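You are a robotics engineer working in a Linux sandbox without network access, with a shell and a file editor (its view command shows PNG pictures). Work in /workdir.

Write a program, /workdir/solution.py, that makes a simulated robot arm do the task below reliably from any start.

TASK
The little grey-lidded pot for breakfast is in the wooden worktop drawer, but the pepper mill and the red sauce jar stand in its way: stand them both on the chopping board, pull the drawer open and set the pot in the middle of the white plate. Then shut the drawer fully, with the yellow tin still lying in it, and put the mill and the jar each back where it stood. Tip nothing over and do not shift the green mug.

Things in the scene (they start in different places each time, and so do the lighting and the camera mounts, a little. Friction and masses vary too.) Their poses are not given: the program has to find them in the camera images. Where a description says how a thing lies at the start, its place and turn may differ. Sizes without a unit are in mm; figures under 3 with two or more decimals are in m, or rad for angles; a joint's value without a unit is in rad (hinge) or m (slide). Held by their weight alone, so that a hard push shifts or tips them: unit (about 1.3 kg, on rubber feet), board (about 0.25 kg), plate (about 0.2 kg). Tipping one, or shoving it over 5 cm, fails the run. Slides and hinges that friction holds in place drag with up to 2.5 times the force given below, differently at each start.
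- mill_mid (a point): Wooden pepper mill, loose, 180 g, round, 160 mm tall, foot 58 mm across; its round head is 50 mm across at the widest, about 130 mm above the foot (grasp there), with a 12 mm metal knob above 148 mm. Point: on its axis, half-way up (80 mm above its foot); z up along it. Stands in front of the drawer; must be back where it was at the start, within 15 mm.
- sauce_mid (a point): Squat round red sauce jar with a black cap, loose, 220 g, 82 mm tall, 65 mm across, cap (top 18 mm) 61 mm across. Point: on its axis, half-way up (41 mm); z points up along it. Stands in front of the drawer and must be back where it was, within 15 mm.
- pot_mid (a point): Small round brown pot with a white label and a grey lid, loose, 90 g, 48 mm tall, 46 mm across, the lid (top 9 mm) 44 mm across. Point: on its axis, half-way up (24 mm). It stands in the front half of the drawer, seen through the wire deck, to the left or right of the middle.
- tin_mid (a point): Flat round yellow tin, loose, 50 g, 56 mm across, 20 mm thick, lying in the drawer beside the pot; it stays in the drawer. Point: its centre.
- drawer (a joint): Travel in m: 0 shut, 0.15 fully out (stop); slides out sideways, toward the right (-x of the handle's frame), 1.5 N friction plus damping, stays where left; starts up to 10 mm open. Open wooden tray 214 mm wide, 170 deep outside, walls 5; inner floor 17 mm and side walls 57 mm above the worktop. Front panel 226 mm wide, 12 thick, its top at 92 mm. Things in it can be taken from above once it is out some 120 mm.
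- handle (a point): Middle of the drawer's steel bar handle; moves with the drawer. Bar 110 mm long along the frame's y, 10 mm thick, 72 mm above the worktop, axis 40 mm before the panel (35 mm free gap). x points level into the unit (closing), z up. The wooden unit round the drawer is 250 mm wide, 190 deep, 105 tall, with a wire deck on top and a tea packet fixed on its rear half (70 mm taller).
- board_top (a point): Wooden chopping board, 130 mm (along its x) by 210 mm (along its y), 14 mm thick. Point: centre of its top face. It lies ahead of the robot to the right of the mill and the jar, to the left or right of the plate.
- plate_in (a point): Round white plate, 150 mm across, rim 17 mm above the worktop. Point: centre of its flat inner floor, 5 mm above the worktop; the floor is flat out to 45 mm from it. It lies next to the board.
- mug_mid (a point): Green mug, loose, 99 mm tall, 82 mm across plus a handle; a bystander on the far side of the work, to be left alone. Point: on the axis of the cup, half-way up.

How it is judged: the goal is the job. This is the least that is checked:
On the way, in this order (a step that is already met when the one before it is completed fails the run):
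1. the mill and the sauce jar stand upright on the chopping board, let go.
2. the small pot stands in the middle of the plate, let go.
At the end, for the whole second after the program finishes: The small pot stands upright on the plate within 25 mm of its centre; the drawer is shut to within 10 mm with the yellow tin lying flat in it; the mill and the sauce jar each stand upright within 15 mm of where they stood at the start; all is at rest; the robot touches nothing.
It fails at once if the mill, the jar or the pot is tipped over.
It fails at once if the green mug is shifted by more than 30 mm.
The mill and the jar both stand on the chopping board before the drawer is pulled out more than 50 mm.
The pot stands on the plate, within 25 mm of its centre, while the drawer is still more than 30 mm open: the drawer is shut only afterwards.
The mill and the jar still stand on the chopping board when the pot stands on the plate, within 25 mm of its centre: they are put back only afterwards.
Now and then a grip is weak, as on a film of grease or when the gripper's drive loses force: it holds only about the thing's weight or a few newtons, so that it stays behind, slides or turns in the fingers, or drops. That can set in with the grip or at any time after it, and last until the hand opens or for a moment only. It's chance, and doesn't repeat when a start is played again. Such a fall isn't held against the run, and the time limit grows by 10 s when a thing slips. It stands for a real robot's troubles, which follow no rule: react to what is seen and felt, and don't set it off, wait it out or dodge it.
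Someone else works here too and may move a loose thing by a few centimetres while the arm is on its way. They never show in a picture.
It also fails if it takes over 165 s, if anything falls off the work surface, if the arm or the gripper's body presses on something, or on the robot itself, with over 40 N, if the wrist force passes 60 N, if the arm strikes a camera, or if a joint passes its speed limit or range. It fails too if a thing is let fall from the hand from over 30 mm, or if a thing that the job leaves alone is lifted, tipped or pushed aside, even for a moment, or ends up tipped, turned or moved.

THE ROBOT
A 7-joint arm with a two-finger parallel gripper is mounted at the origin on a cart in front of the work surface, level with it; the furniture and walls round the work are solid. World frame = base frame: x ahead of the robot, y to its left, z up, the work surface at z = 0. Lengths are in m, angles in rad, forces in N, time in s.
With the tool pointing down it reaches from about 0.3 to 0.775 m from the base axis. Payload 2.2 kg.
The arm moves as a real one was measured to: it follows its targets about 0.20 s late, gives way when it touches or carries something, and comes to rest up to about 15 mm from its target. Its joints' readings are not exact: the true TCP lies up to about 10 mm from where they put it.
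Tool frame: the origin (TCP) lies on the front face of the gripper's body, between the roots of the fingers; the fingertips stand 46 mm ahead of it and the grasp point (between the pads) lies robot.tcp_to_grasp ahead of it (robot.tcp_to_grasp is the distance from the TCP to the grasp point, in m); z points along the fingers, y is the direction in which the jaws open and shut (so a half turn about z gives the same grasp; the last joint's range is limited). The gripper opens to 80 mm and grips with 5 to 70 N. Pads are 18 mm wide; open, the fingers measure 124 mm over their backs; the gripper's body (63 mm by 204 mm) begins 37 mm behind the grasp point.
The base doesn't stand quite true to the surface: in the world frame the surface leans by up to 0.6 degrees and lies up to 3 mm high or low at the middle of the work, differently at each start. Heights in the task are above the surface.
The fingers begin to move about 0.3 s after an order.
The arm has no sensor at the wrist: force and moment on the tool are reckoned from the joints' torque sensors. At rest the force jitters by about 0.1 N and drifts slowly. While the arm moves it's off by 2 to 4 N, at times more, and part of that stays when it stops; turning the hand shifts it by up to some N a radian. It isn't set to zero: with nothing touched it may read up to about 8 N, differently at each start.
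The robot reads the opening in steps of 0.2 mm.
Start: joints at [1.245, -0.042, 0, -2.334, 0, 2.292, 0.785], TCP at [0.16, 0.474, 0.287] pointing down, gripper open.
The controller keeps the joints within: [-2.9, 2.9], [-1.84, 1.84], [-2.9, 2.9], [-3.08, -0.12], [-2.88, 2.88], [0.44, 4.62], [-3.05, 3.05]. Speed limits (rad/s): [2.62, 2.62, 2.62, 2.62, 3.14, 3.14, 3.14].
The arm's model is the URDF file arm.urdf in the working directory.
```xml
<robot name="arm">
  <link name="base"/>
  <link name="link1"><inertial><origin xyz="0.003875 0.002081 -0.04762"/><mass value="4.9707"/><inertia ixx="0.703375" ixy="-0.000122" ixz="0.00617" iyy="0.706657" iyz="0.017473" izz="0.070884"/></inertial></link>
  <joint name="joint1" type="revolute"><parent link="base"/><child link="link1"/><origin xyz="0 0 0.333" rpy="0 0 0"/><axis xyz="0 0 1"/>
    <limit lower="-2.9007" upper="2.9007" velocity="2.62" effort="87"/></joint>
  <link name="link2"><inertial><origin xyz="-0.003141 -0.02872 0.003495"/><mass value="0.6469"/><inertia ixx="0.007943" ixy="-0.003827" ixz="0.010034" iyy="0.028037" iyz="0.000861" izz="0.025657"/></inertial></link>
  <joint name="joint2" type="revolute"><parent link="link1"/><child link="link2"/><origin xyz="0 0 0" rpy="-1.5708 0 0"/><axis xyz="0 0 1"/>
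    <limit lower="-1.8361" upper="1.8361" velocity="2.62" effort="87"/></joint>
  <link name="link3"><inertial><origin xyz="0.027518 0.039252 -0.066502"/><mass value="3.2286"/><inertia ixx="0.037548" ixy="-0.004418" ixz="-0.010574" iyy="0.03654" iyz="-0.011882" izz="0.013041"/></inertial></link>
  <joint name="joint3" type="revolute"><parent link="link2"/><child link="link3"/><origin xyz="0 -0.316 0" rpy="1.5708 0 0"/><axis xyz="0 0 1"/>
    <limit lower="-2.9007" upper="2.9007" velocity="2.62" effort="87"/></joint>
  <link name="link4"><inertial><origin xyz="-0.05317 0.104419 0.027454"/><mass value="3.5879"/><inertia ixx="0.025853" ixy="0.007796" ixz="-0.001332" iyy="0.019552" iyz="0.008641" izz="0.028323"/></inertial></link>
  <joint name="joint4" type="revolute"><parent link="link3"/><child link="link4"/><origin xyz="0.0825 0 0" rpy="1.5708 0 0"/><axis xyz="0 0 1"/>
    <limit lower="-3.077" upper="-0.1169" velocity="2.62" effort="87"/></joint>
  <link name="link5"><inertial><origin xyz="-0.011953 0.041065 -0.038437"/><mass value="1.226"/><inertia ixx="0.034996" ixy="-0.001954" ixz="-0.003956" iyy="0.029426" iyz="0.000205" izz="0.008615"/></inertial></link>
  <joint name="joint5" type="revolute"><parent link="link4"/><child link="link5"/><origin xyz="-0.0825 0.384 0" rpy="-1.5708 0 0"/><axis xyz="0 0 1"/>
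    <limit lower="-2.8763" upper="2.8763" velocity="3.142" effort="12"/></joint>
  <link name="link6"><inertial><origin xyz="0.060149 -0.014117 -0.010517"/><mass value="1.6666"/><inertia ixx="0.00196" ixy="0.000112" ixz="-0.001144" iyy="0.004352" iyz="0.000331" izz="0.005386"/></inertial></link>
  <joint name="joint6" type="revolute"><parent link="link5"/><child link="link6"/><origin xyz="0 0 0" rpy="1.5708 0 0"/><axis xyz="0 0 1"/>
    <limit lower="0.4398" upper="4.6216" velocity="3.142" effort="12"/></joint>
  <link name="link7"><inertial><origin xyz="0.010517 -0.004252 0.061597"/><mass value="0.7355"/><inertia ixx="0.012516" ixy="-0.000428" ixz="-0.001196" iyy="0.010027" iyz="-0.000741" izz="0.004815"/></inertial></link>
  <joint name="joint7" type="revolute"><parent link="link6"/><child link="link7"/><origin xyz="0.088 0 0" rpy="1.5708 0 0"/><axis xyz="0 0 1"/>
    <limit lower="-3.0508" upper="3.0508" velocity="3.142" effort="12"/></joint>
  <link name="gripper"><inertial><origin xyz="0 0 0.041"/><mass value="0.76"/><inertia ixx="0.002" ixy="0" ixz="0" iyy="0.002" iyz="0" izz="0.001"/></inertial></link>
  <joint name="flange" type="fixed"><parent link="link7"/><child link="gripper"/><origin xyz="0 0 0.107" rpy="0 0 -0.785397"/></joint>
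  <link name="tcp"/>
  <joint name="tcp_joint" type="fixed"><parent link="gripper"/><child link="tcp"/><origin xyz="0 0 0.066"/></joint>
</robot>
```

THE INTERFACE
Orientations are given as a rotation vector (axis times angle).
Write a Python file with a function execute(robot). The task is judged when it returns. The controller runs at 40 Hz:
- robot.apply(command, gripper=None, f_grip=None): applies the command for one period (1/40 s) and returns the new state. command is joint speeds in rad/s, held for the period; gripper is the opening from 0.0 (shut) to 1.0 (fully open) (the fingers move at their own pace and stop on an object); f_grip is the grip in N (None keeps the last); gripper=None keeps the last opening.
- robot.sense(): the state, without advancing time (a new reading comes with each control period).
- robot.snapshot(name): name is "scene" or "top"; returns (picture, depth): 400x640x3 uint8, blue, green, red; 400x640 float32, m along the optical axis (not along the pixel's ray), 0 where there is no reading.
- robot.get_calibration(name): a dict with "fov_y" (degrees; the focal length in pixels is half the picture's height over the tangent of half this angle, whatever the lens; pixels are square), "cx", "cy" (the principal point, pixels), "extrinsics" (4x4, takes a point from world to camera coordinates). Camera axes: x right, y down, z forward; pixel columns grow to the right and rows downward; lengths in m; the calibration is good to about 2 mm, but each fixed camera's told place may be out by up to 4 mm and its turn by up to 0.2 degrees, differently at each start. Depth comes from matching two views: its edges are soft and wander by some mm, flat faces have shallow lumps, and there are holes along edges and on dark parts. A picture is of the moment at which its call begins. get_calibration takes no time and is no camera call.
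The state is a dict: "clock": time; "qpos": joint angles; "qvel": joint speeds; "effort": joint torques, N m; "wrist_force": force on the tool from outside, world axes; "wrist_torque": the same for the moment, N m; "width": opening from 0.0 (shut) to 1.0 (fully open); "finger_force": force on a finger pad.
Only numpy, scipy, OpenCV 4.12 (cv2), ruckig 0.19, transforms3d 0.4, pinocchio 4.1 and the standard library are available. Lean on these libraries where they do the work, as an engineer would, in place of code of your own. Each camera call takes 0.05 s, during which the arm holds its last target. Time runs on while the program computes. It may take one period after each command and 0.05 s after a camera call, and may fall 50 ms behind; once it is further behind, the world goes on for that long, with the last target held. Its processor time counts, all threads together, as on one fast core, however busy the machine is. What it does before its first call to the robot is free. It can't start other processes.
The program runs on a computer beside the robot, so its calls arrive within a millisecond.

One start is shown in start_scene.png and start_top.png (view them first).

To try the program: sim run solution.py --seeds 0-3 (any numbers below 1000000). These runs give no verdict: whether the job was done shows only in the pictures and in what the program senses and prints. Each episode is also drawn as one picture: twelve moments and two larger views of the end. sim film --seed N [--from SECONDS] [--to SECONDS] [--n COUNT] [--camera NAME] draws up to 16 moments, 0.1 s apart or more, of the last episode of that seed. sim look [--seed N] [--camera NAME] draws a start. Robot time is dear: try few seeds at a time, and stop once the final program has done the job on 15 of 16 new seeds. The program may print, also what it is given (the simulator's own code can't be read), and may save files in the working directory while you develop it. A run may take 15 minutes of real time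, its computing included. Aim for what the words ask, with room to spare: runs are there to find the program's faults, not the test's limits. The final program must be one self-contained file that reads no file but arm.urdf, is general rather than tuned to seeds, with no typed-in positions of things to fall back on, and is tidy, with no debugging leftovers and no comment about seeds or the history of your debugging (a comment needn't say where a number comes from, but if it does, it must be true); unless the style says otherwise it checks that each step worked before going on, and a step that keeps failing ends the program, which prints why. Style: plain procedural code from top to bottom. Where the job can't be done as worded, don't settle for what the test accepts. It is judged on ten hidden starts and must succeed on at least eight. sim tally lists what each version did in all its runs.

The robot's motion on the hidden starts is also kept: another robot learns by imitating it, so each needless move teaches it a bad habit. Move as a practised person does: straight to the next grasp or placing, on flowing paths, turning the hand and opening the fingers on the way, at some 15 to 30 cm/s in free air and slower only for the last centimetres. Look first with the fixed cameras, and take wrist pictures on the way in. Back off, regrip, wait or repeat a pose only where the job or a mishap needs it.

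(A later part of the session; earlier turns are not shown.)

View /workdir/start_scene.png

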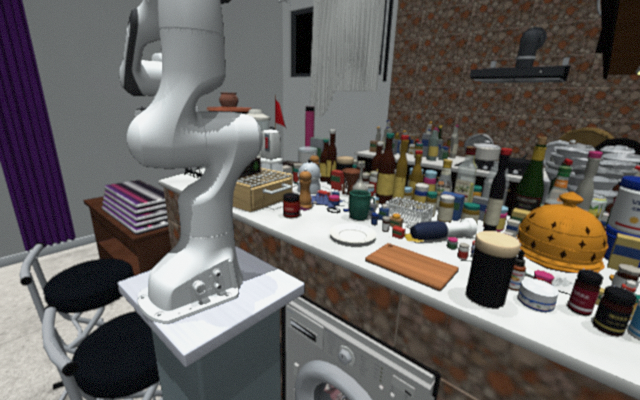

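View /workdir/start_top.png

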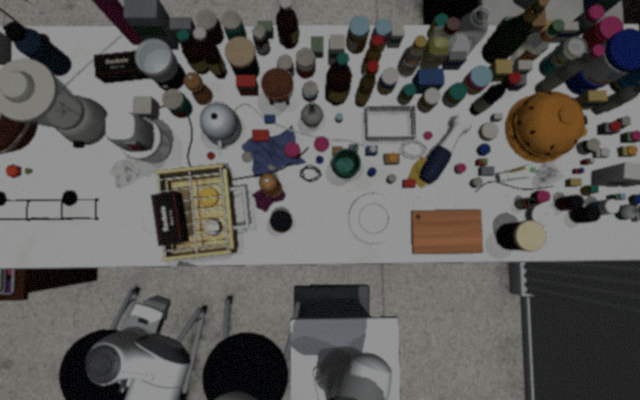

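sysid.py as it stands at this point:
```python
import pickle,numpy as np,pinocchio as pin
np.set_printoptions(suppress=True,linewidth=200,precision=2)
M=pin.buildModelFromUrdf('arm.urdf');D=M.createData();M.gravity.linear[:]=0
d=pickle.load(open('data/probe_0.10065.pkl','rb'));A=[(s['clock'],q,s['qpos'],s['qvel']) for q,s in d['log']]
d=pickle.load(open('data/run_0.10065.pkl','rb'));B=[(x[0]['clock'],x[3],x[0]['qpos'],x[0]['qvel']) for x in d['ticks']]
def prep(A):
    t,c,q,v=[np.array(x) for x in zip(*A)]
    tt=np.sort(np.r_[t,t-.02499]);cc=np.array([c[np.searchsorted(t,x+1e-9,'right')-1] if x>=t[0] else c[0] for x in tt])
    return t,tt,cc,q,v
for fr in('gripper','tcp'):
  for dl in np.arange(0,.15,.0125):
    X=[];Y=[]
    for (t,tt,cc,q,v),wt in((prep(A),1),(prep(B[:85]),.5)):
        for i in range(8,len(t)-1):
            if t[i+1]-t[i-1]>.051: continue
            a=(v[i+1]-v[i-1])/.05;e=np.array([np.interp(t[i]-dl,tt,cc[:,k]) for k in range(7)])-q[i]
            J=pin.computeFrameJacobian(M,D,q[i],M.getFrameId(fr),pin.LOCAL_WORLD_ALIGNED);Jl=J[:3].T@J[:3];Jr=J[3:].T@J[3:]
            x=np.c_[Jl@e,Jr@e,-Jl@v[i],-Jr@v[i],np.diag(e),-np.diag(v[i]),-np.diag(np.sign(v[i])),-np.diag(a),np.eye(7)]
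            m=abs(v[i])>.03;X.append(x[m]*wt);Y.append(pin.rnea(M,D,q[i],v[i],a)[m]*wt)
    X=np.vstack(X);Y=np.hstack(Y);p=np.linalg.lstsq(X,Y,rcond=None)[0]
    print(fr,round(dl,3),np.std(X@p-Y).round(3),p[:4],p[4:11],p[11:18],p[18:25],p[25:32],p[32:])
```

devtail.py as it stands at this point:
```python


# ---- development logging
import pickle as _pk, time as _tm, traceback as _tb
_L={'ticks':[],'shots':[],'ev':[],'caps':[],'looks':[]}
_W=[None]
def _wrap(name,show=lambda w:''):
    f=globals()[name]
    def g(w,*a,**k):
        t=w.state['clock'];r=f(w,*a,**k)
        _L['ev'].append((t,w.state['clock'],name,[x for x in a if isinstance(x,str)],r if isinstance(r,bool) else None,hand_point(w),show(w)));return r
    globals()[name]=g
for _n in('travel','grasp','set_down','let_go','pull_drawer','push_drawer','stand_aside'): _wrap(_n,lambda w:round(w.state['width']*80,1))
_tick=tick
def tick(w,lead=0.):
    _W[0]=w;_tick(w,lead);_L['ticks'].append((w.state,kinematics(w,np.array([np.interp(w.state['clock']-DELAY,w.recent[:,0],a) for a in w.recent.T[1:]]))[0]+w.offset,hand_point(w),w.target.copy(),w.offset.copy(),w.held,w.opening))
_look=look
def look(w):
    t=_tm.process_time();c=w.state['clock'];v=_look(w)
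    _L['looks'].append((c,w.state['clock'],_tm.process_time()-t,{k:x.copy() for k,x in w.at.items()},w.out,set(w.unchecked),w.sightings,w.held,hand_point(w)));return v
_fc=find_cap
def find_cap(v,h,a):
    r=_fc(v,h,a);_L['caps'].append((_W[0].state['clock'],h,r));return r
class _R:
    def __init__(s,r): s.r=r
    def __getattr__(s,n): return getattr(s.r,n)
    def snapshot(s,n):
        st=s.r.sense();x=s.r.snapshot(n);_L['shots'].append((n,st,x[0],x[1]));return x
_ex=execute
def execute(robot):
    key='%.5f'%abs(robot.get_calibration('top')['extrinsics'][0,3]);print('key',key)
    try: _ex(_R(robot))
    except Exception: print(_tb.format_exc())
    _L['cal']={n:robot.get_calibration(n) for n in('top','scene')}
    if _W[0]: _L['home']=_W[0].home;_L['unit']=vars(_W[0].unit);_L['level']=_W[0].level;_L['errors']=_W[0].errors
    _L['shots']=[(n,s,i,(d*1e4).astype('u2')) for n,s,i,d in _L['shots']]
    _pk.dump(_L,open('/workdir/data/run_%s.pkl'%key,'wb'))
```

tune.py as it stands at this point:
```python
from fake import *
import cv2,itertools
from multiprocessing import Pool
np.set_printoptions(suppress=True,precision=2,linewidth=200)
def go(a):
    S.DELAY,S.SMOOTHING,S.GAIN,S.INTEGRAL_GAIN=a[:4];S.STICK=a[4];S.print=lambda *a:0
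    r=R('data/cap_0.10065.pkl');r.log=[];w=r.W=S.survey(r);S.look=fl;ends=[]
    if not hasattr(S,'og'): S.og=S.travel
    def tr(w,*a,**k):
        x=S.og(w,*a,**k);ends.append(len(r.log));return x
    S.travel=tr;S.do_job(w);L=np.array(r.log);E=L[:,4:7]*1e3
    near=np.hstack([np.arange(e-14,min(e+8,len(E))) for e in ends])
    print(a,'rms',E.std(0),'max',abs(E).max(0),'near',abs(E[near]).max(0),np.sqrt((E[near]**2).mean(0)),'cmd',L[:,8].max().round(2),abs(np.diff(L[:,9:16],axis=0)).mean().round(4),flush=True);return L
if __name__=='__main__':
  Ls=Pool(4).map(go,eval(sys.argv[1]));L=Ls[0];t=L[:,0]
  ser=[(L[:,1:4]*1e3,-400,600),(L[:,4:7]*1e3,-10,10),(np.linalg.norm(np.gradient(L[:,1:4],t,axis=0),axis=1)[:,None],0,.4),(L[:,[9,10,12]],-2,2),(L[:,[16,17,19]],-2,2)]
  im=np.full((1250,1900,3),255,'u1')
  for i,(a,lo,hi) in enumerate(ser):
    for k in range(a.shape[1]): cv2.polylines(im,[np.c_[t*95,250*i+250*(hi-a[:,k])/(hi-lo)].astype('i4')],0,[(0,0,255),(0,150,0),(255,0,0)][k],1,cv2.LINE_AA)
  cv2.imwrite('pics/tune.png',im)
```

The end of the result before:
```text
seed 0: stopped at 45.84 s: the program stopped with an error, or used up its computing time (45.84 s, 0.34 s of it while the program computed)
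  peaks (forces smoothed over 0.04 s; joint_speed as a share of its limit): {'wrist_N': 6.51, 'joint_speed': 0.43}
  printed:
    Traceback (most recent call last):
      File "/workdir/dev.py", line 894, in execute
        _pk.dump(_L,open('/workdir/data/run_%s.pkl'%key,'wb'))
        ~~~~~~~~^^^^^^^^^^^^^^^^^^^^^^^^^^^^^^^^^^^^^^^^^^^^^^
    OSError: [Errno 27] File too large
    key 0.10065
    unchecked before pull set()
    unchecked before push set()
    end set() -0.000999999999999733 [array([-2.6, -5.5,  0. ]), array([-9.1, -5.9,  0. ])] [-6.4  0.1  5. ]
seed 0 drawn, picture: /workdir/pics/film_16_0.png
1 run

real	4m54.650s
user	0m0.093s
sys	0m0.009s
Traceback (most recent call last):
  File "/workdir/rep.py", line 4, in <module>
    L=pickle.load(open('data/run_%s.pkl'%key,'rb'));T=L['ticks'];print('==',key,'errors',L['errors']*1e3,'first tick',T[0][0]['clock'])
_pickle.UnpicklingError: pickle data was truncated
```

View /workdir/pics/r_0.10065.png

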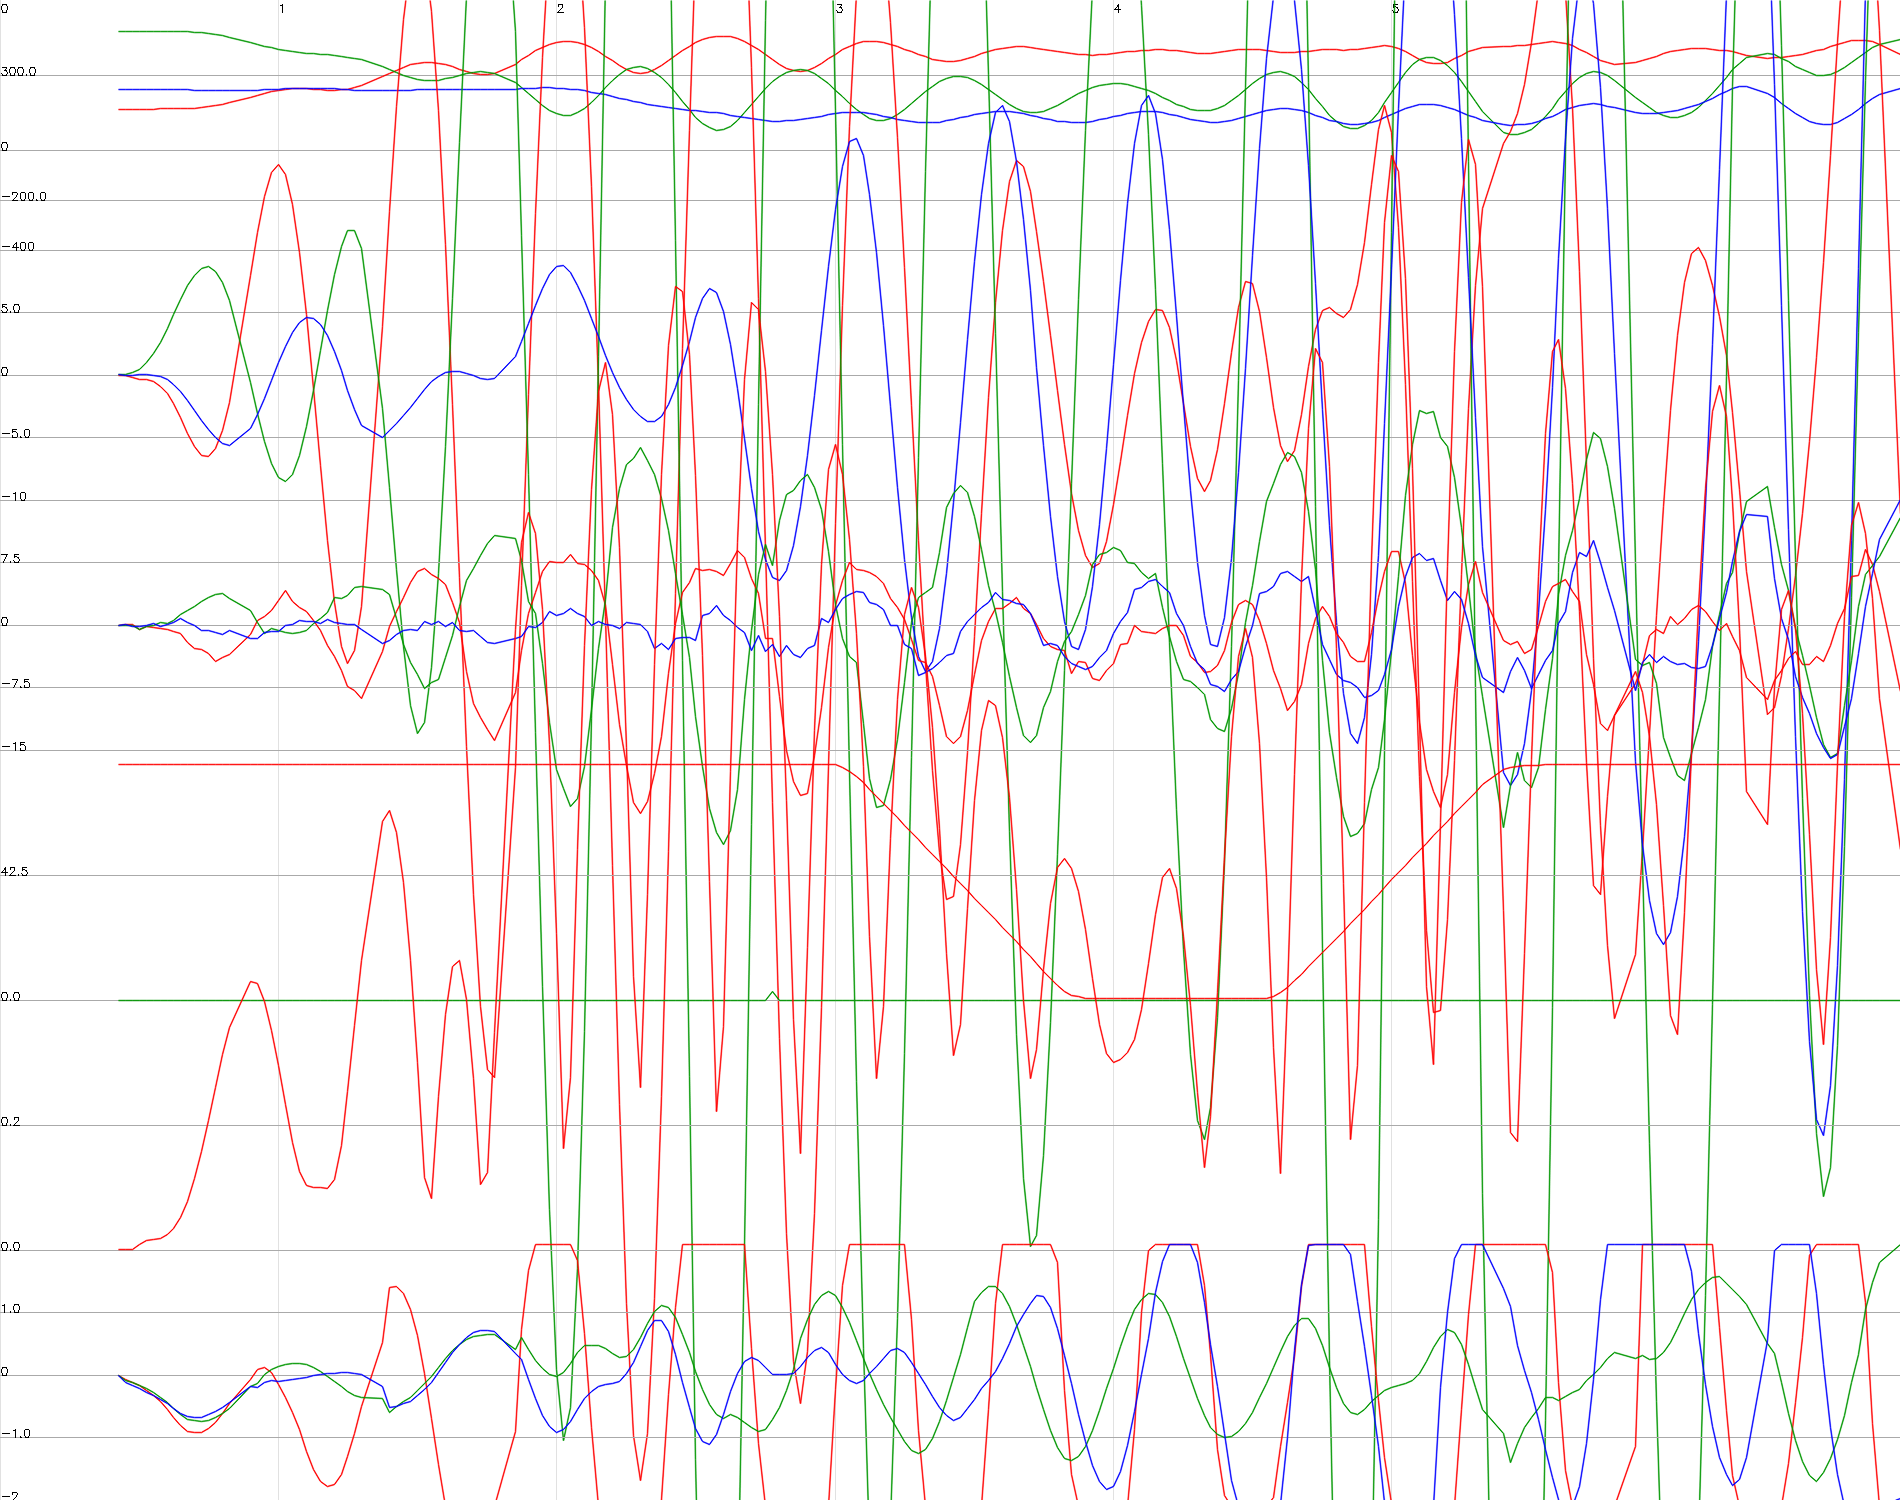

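```bash
cd /workdir; ls -la data/run*; python3 - <<'E'
import pickle,numpy as np
u=pickle._Unpickler(open('data/run_0.10065.pkl','rb'))
try: u.load()
except Exception as e: print(e)
st=u.metastack+[u.stack];print([[type(x).__name__ for x in s[:6]] for s in st],[len(s) for s in st])
T=st[1][1];shots=st[2]
pickle.dump((T,shots),open('data/salv.pkl','wb'))
print(len(T),len(shots))
E
python3 - <<'E'
s=open('/workdir/devtail.py').read()
s=s.replace("""    _L['shots']=[(n,s,i,(d*1e4).astype('u2')) for n,s,i,d in _L['shots']]
""","""    _S=[(n,s,i,(d*1e4).astype('u2')) for n,s,i,d in _L.pop('shots')]
    for k in range(0,len(_S),25): _pk.dump(_S[k:k+25],open('/workdir/data/shots_%s_%d.pkl'%(key,k//25),'wb'))
    _L['nshots']=len(_S)
""");open('/workdir/devtail.py','w').write(s)
E
cat > salv.py <<'E'
import pickle,numpy as np,solution as S,types
np.set_printoptions(suppress=True,linewidth=220,precision=1)
T,shots=pickle.load(open('data/salv.pkl','rb'));d=pickle.load(open('data/cap_0.10065.pkl','rb'))
pickle.dump(dict(ticks=T,ev=[],looks=[],caps=[],errors=np.zeros(1)),open('data/run_0.10065.pkl','wb'))
cal=d['top_cal'];lv=S.level_worktop(cal,shots[0][3]*1e-4);cam=S.camera_model(cal,lv)
w=types.SimpleNamespace(level=lv,robot=types.SimpleNamespace(tcp_to_grasp=.0374))
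prev=None
for x in T:
    if x[5]!=prev: print('%.2f'%x[0]['clock'],x[5],x[2]*1e3,x[4]*1e3,round(x[0]['width']*80,1));prev=x[5]
for n,s,im,dep in shots:
    v=S.make_view(cam,im,(dep*1e-4).astype('f4'));p,R,_=S.kinematics(w,s['qpos']);c=S.find_cap(v,p,R)
    o=[S.find_thing(v,nm,np.array(a),np.array([.1,.12])) for nm in('mill','jar') for a in([.45,.2,0],[.46,-.27,.014])]
    print('%.2f'%s['clock'],p*1e3,None if c is None else (c-p)*1e3,[None if x is None else x[:2]*1e3 for x in o])
E
python3 salv.py | sed 's/array//g'; python3 rep.py 0.10065
```

View /workdir/pics/r_0.10065.png

View /workdir/pics/film_16_0.png

```text
-rw-r--r-- 1 agent agent 67108864 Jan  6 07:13 data/run_0.10065.pkl

[['dict'], ['str', 'list', 'str', 'list'], ['tuple', 'tuple', 'tuple', 'tuple', 'tuple', 'tuple'], ['str', 'dict', 'ndarray'], ['int', 'tuple', 'UInt8DType', 'bool', 'bytes']] [1, 4, 51, 3, 5]
1678 51
3.72 mill [396.3 217.3 131.7] [4.5 0.8 3. ] 47.0
6.94 None [ 464.  -329.5  145.7] [2.1 0.6 3.6] 47.0
11.27 jar [499.8 219.4  71.3] [3.8 0.5 4.4] 60.2
14.04 None [ 466.8 -228.5   84.9] [1.8 0.8 4.2] 60.2
23.34 pot [408.6 281.2  56.1] [ 2.5 -1.1  3.9] 45.0
25.79 None [446.9  27.1  42.9] [ 1.2 -0.1  4.4] 45.0
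33.29 jar [ 461.2 -225.1   85.1] [0.8 1.  4.2] 60.2
36.07 None [501.7 220.3  71.6] [ 2.  -0.5  4.2] 60.2
40.44 mill [ 465.3 -317.7  145.9] [1.  1.9 4. ] 47.0
43.57 None [395.2 219.5 132.8] [ 2.3 -0.2  4.4] 47.0
0.00 [163.1 474.8 242.3] None [([395.2, 218.4]), None, ([502. , 219.2]), None]
0.84 [174.6 461.2 242.3] None [([395.2, 218.4]), None, ([500.4, 218.8]), None]
1.34 [253.6 373.6 242.7] [4.2 0.9 3.5] [([394.8, 218.4]), None, ([501.2, 218.4]), None]
1.84 [334.7 280.3 240.9] [3.9 0.6 3.1] [([395.2, 218.4]), None, ([500. , 217.6]), None]
2.34 [391.6 218.  221.3] [ 3.7 -0.1  3.8] [None, None, None, None]
3.82 [391.8 216.5 128.7] [ 3.3 -0.6  4.9] [None, None, None, None]
4.32 [398.5 182.7 168.2] [ 3.3 -0.1  6.4] [None, None, None, None]
4.82 [413.   58.  184.1] [3.2 0.2 4. ] [None, None, ([500. , 217.2]), None]
5.32 [427.8 -66.8 183.8] [2.7 0.1 2.8] [None, None, ([500. , 217.2]), None]
5.82 [ 441.2 -191.2  184. ] [1.9 0.1 3. ] [None, None, ([500.8, 218.8]), None]
6.32 [ 455.4 -308.3  169.8] [1.4 2.  3.6] [None, None, ([501.2, 219.6]), None]
7.72 [ 461.  -328.9  148.9] [1.4 1.4 3. ] [None, None, ([500. , 218.8]), None]
8.22 [ 468.1 -291.3  215.5] [2.2 1.2 3.6] [None, None, ([500.4, 218.8]), None]
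8.72 [ 474.1 -168.1  217.7] [2.6 0.2 3.2] [None, None, ([502.4, 219.6]), None]
9.22 [480.2 -42.7 218.4] [2.8 0.3 4.5] [None, ([ 466. , -316.4]), ([501.6, 219.6]), None]
9.72 [487.8  82.5 206.8] [3.2 0.1 4.9] [None, ([ 466. , -316.4]), ([500.4, 218. ]), None]
10.22 [493.8 200.  121.2] [ 2.7 -0.1  5.2] [None, ([ 465.6, -316. ]), None, None]
11.39 [496.  218.9  66.9] [ 2.8 -0.5  4.6] [None, ([ 465.6, -316.4]), None, None]
11.89 [493.4 182.6 117.1] [2.9 0.2 3.1] [None, ([ 466., -316.]), None, None]
12.39 [485.2  57.9 198.7] [2.8 0.2 4.8] [None, ([ 465.6, -316.4]), None, None]
12.89 [477.6 -67.4 199.1] [2.5 0.3 3.5] [None, ([ 465.6, -316.4]), None, None]
13.39 [ 470.3 -190.7  118. ] [1.3 1.2 5.5] [None, ([ 466. , -316.4]), None, None]
14.69 [ 464.7 -229.2   81.7] [1.5 0.  2.5] [None, None, None, None]
15.19 [ 464.6 -192.5  137.5] [1.3 0.6 4.4] [None, None, None, None]
15.69 [461.5 -68.  142.4] [1.8 0.8 4.3] [None, ([ 466.4, -316. ]), None, ([ 462. , -228.4])]
16.19 [457.5  57.2 142.9] [2.6 0.3 4.5] [None, ([ 466. , -316.4]), None, ([ 462., -226.])]
16.69 [455.  182.3 142.5] [ 2.9 -0.4  5.7] [None, ([ 466. , -316.4]), None, ([ 462. , -225.6])]
17.19 [451.7 296.1 125. ] [ 3.  -0.8  4.6] [None, ([ 465.6, -316.4]), None, ([ 461.6, -225.2])]
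19.09 [446.6 182.3  67.4] [ 1.1 -1.6  3.8] [None, ([ 465.6, -316.4]), None, ([ 462. , -225.2])]
19.59 [446.5 180.4  84.3] [ 2.  -2.   1.5] [None, ([ 466., -316.]), None, ([ 462.4, -225.2])]
20.09 [433.5 247.3 173.6] [ 3.1 -0.9  5.4] [None, ([ 465.6, -316.4]), None, ([ 462. , -225.2])]
20.59 [417.5 369.8 219.6] [ 4.  -0.4  2.9] [None, ([ 466. , -316.4]), None, ([ 462. , -225.6])]
21.17 [404.6 430.  219.6] [4.4 0.6 2.7] [None, ([ 465.6, -316.4]), None, ([ 462., -226.])]
21.64 [404.7 417.3 204.7] [4.  0.7 2.6] [None, ([ 465.6, -316. ]), None, ([ 462.4, -225.6])]
22.14 [406.7 306.3 118. ] [ 3.2 -0.9  4.4] [None, ([ 466., -316.]), None, ([ 462. , -225.2])]
23.72 [407.1 282.8  62.2] [ 2.8 -1.3  5. ] [None, ([ 466., -316.]), None, ([ 462., -226.])]
24.22 [418.3 244.6 146.8] [ 3.1 -0.1  5.7] [None, ([ 466., -316.]), None, ([ 462. , -225.2])]
24.72 [431.  122.  147.6] [ 2.7 -0.1  3.7] [None, ([ 465.6, -316. ]), None, ([ 462.8, -226. ])]
25.22 [444.1  30.7  62.5] [2.3 0.3 4.1] [None, ([ 466., -316.]), None, ([ 462., -226.])]
26.42 [446.   27.3  39.1] [1.9 0.3 4. ] [None, ([ 466. , -316.4]), None, ([ 461.6, -226. ])]
26.89 [446.6  61.1 103.1] [ 2.6 -0.2  4.5] [None, ([ 466.4, -316.4]), None, ([ 462.4, -226. ])]
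27.39 [447.3 151.9 134.9] [ 2.6 -0.5  4.3] [None, ([ 466.4, -316. ]), None, ([ 462. , -225.2])]
29.74 [450.8 328.4  74.5] [ 3.  -1.2  4.1] [None, ([ 466., -316.]), None, ([ 462. , -225.2])]
30.22 [452.8 296.7 143. ] [ 3.4 -0.8  4.5] [None, ([ 466., -316.]), None, ([ 462. , -225.2])]
30.72 [454.3 172.  148. ] [ 2.9 -0.3  5.2] [None, ([ 466., -316.]), None, ([ 462.4, -226. ])]
31.22 [456.3  45.7 148.5] [ 2.6 -0.1  4.6] [None, ([ 466. , -316.4]), None, ([ 462. , -225.2])]
31.72 [457.8 -79.9 148.6] [2.2 0.8 4.1] [None, ([ 465.6, -316.4]), None, None]
32.22 [ 459.8 -201.1  134.1] [1.8 0.7 3.5] [None, None, None, None]
33.42 [ 460.4 -226.2   80.9] [1.4 0.6 4.3] [None, None, None, None]
33.92 [ 468.4 -189.8  132.2] [1.7 0.9 4.3] [None, None, None, None]
34.42 [476.6 -65.8 203.3] [2.6 0.2 3.1] [None, ([ 466., -316.]), None, None]
== 0.10065 errors [0.] first tick 0.4167
```

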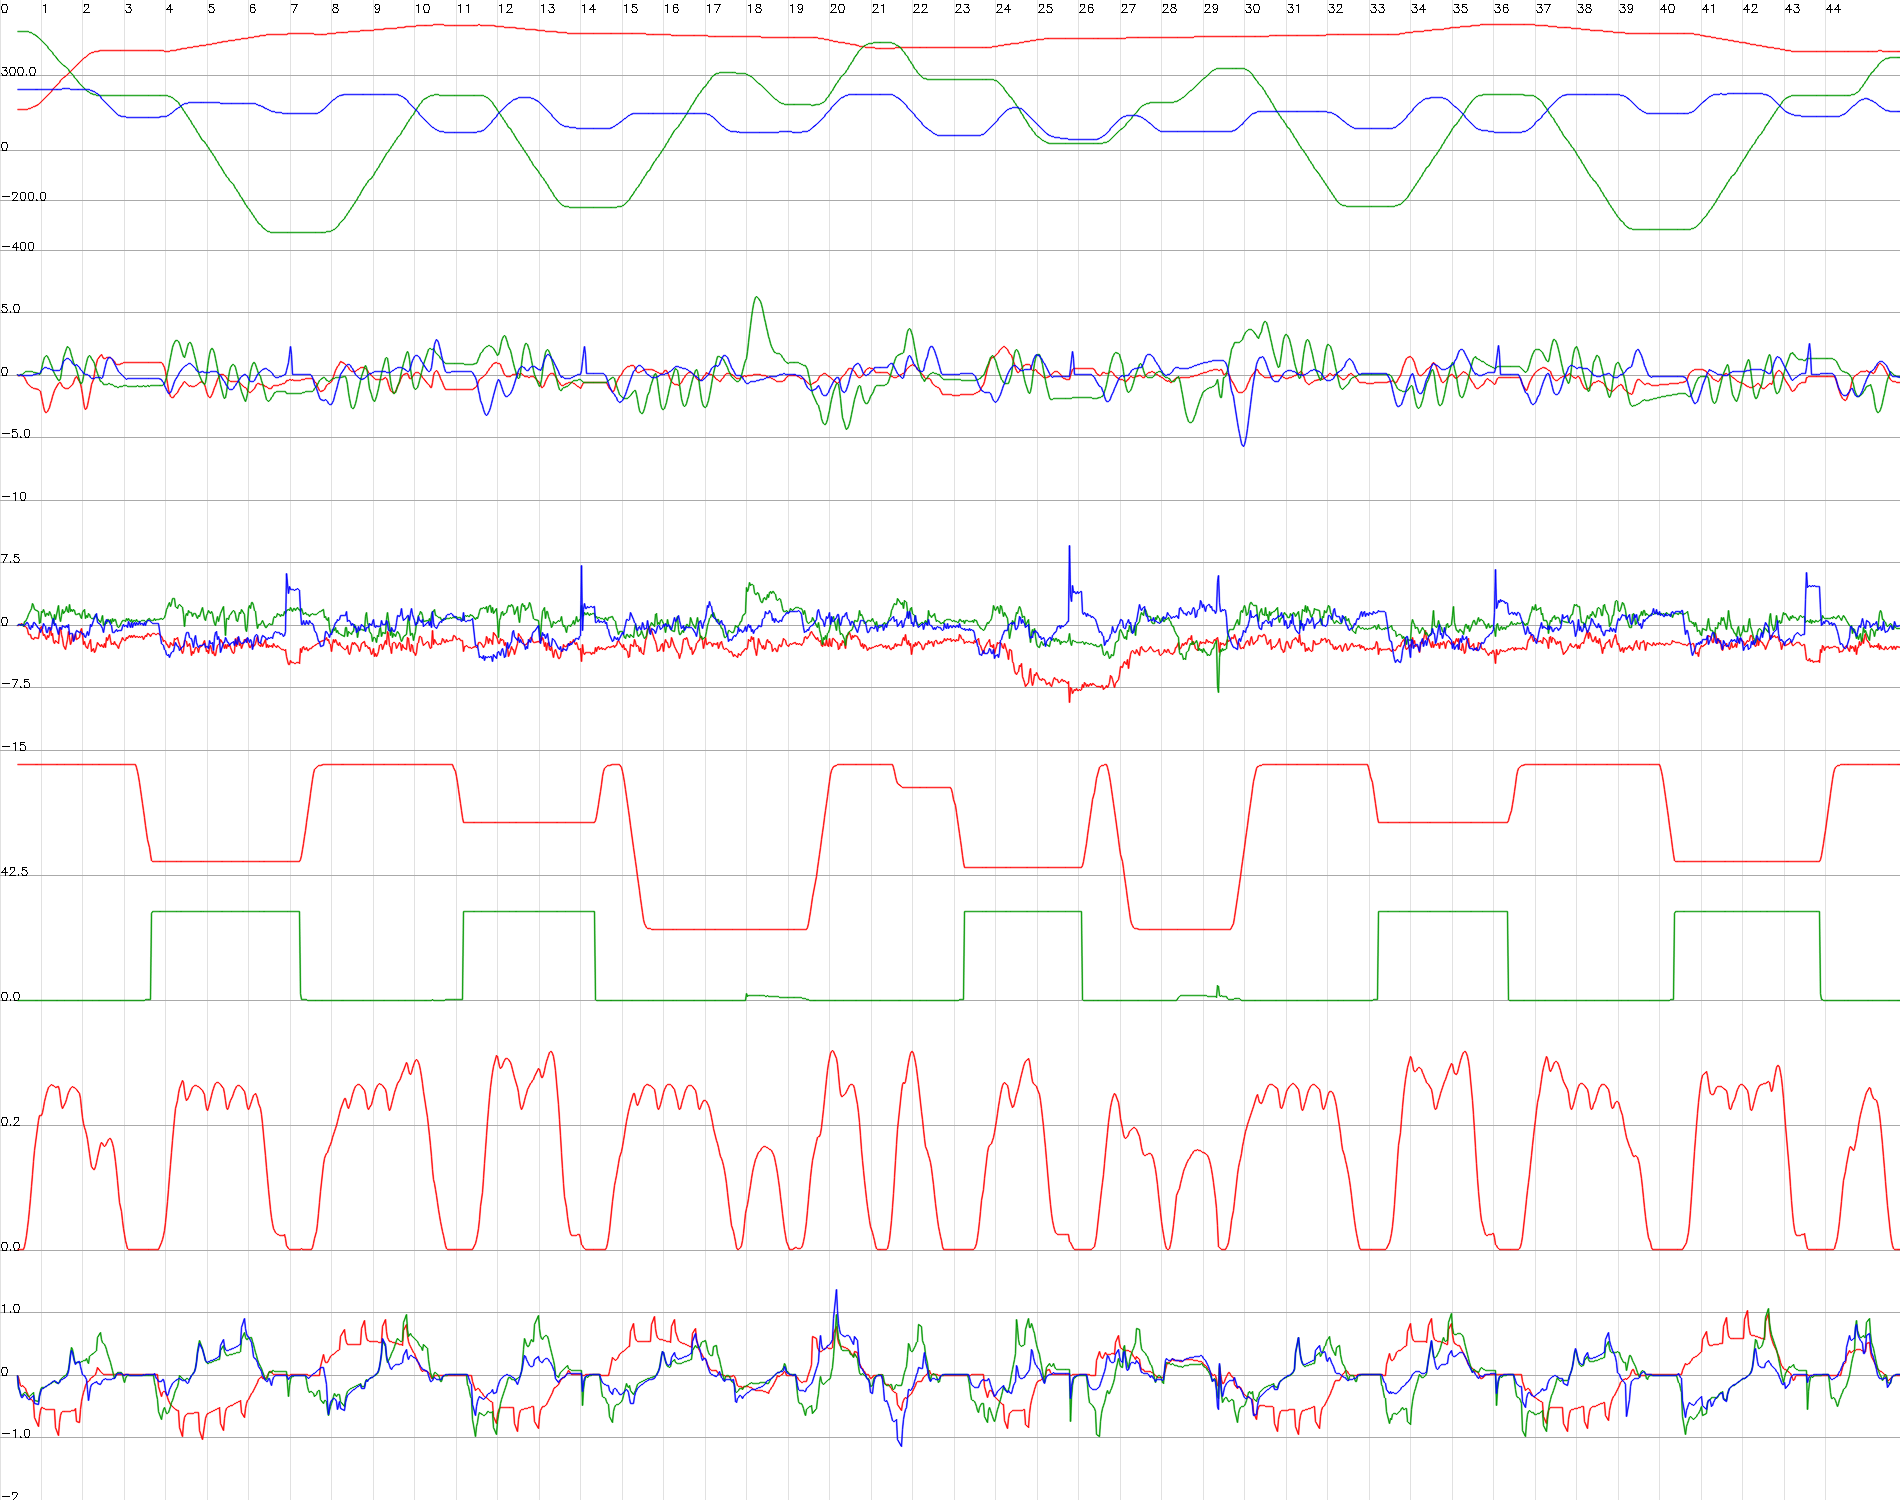

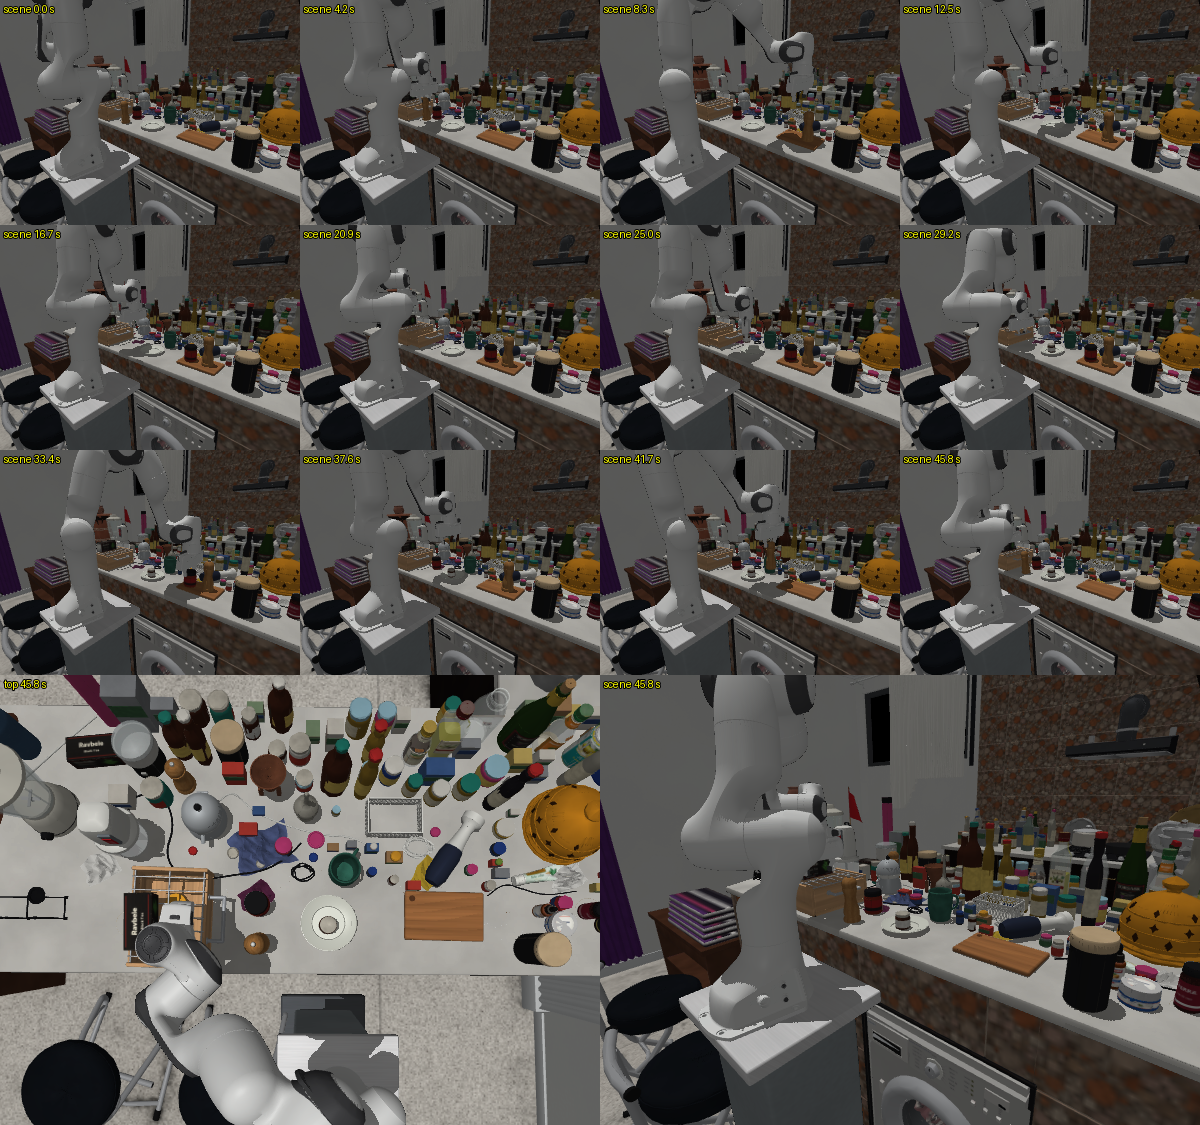

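```bash
cd /workdir; cat > v6.py <<'E'
import pickle,numpy as np,solution as S,types,cv2
T,shots=pickle.load(open('data/salv.pkl','rb'));d=pickle.load(open('data/cap_0.10065.pkl','rb'))
cal=d['top_cal'];lv=S.level_worktop(cal,shots[0][3]*1e-4);cam=S.camera_model(cal,lv)
w=types.SimpleNamespace(level=lv,robot=types.SimpleNamespace(tcp_to_grasp=.0374));t=[]
for n,s,im,dep in [shots[i] for i in (0,1,2,3,4,5,7,8,9,10,14,15,16,17,18,26,27,28,29,31)]:
    v=S.make_view(cam,im,(dep*1e-4).astype('f4'));p,R,_=S.kinematics(w,s['qpos']);c=S.find_cap(v,p,R);c=p+[.004,0,.004] if c is None else c
    g=S.grid(np.array([.07,.07]),.00037)+[0,.06,-.135];P=c+g@R.T
    o=np.dstack([S.sample(v,im[...,k],P) for k in range(3)]);o=np.clip(o*1.4,0,255).astype('u1')
    for a in range(-6,7): cv2.circle(o,(189+27*a,189),1,(0,0,255),-1);cv2.circle(o,(189,189+27*a),1,(0,0,255),-1)
    h=S.sample(v,v.height,c+(S.grid(.006,.002)+[0,.08,-.135])@R.T)
    cv2.putText(o,'%.1f (%.2f %.2f) h%.1f'%(s['clock'],p[0],p[1],(np.nanmedian(h)-c[2])*1e3),(5,15),0,.5,(0,255,255));t.append(o)
cv2.imwrite('pics/pil.png',np.vstack([np.hstack(t[i:i+5]) for i in range(0,20,5)]))
cv2.imwrite('pics/pull.png',np.hstack([cv2.resize(shots[i][2][130:330,150:370],None,fx=3,fy=3,interpolation=2) for i in(29,30,32)]))
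E
python3 v6.py
```

View /workdir/pics/pil.png

View /workdir/pics/pull.png

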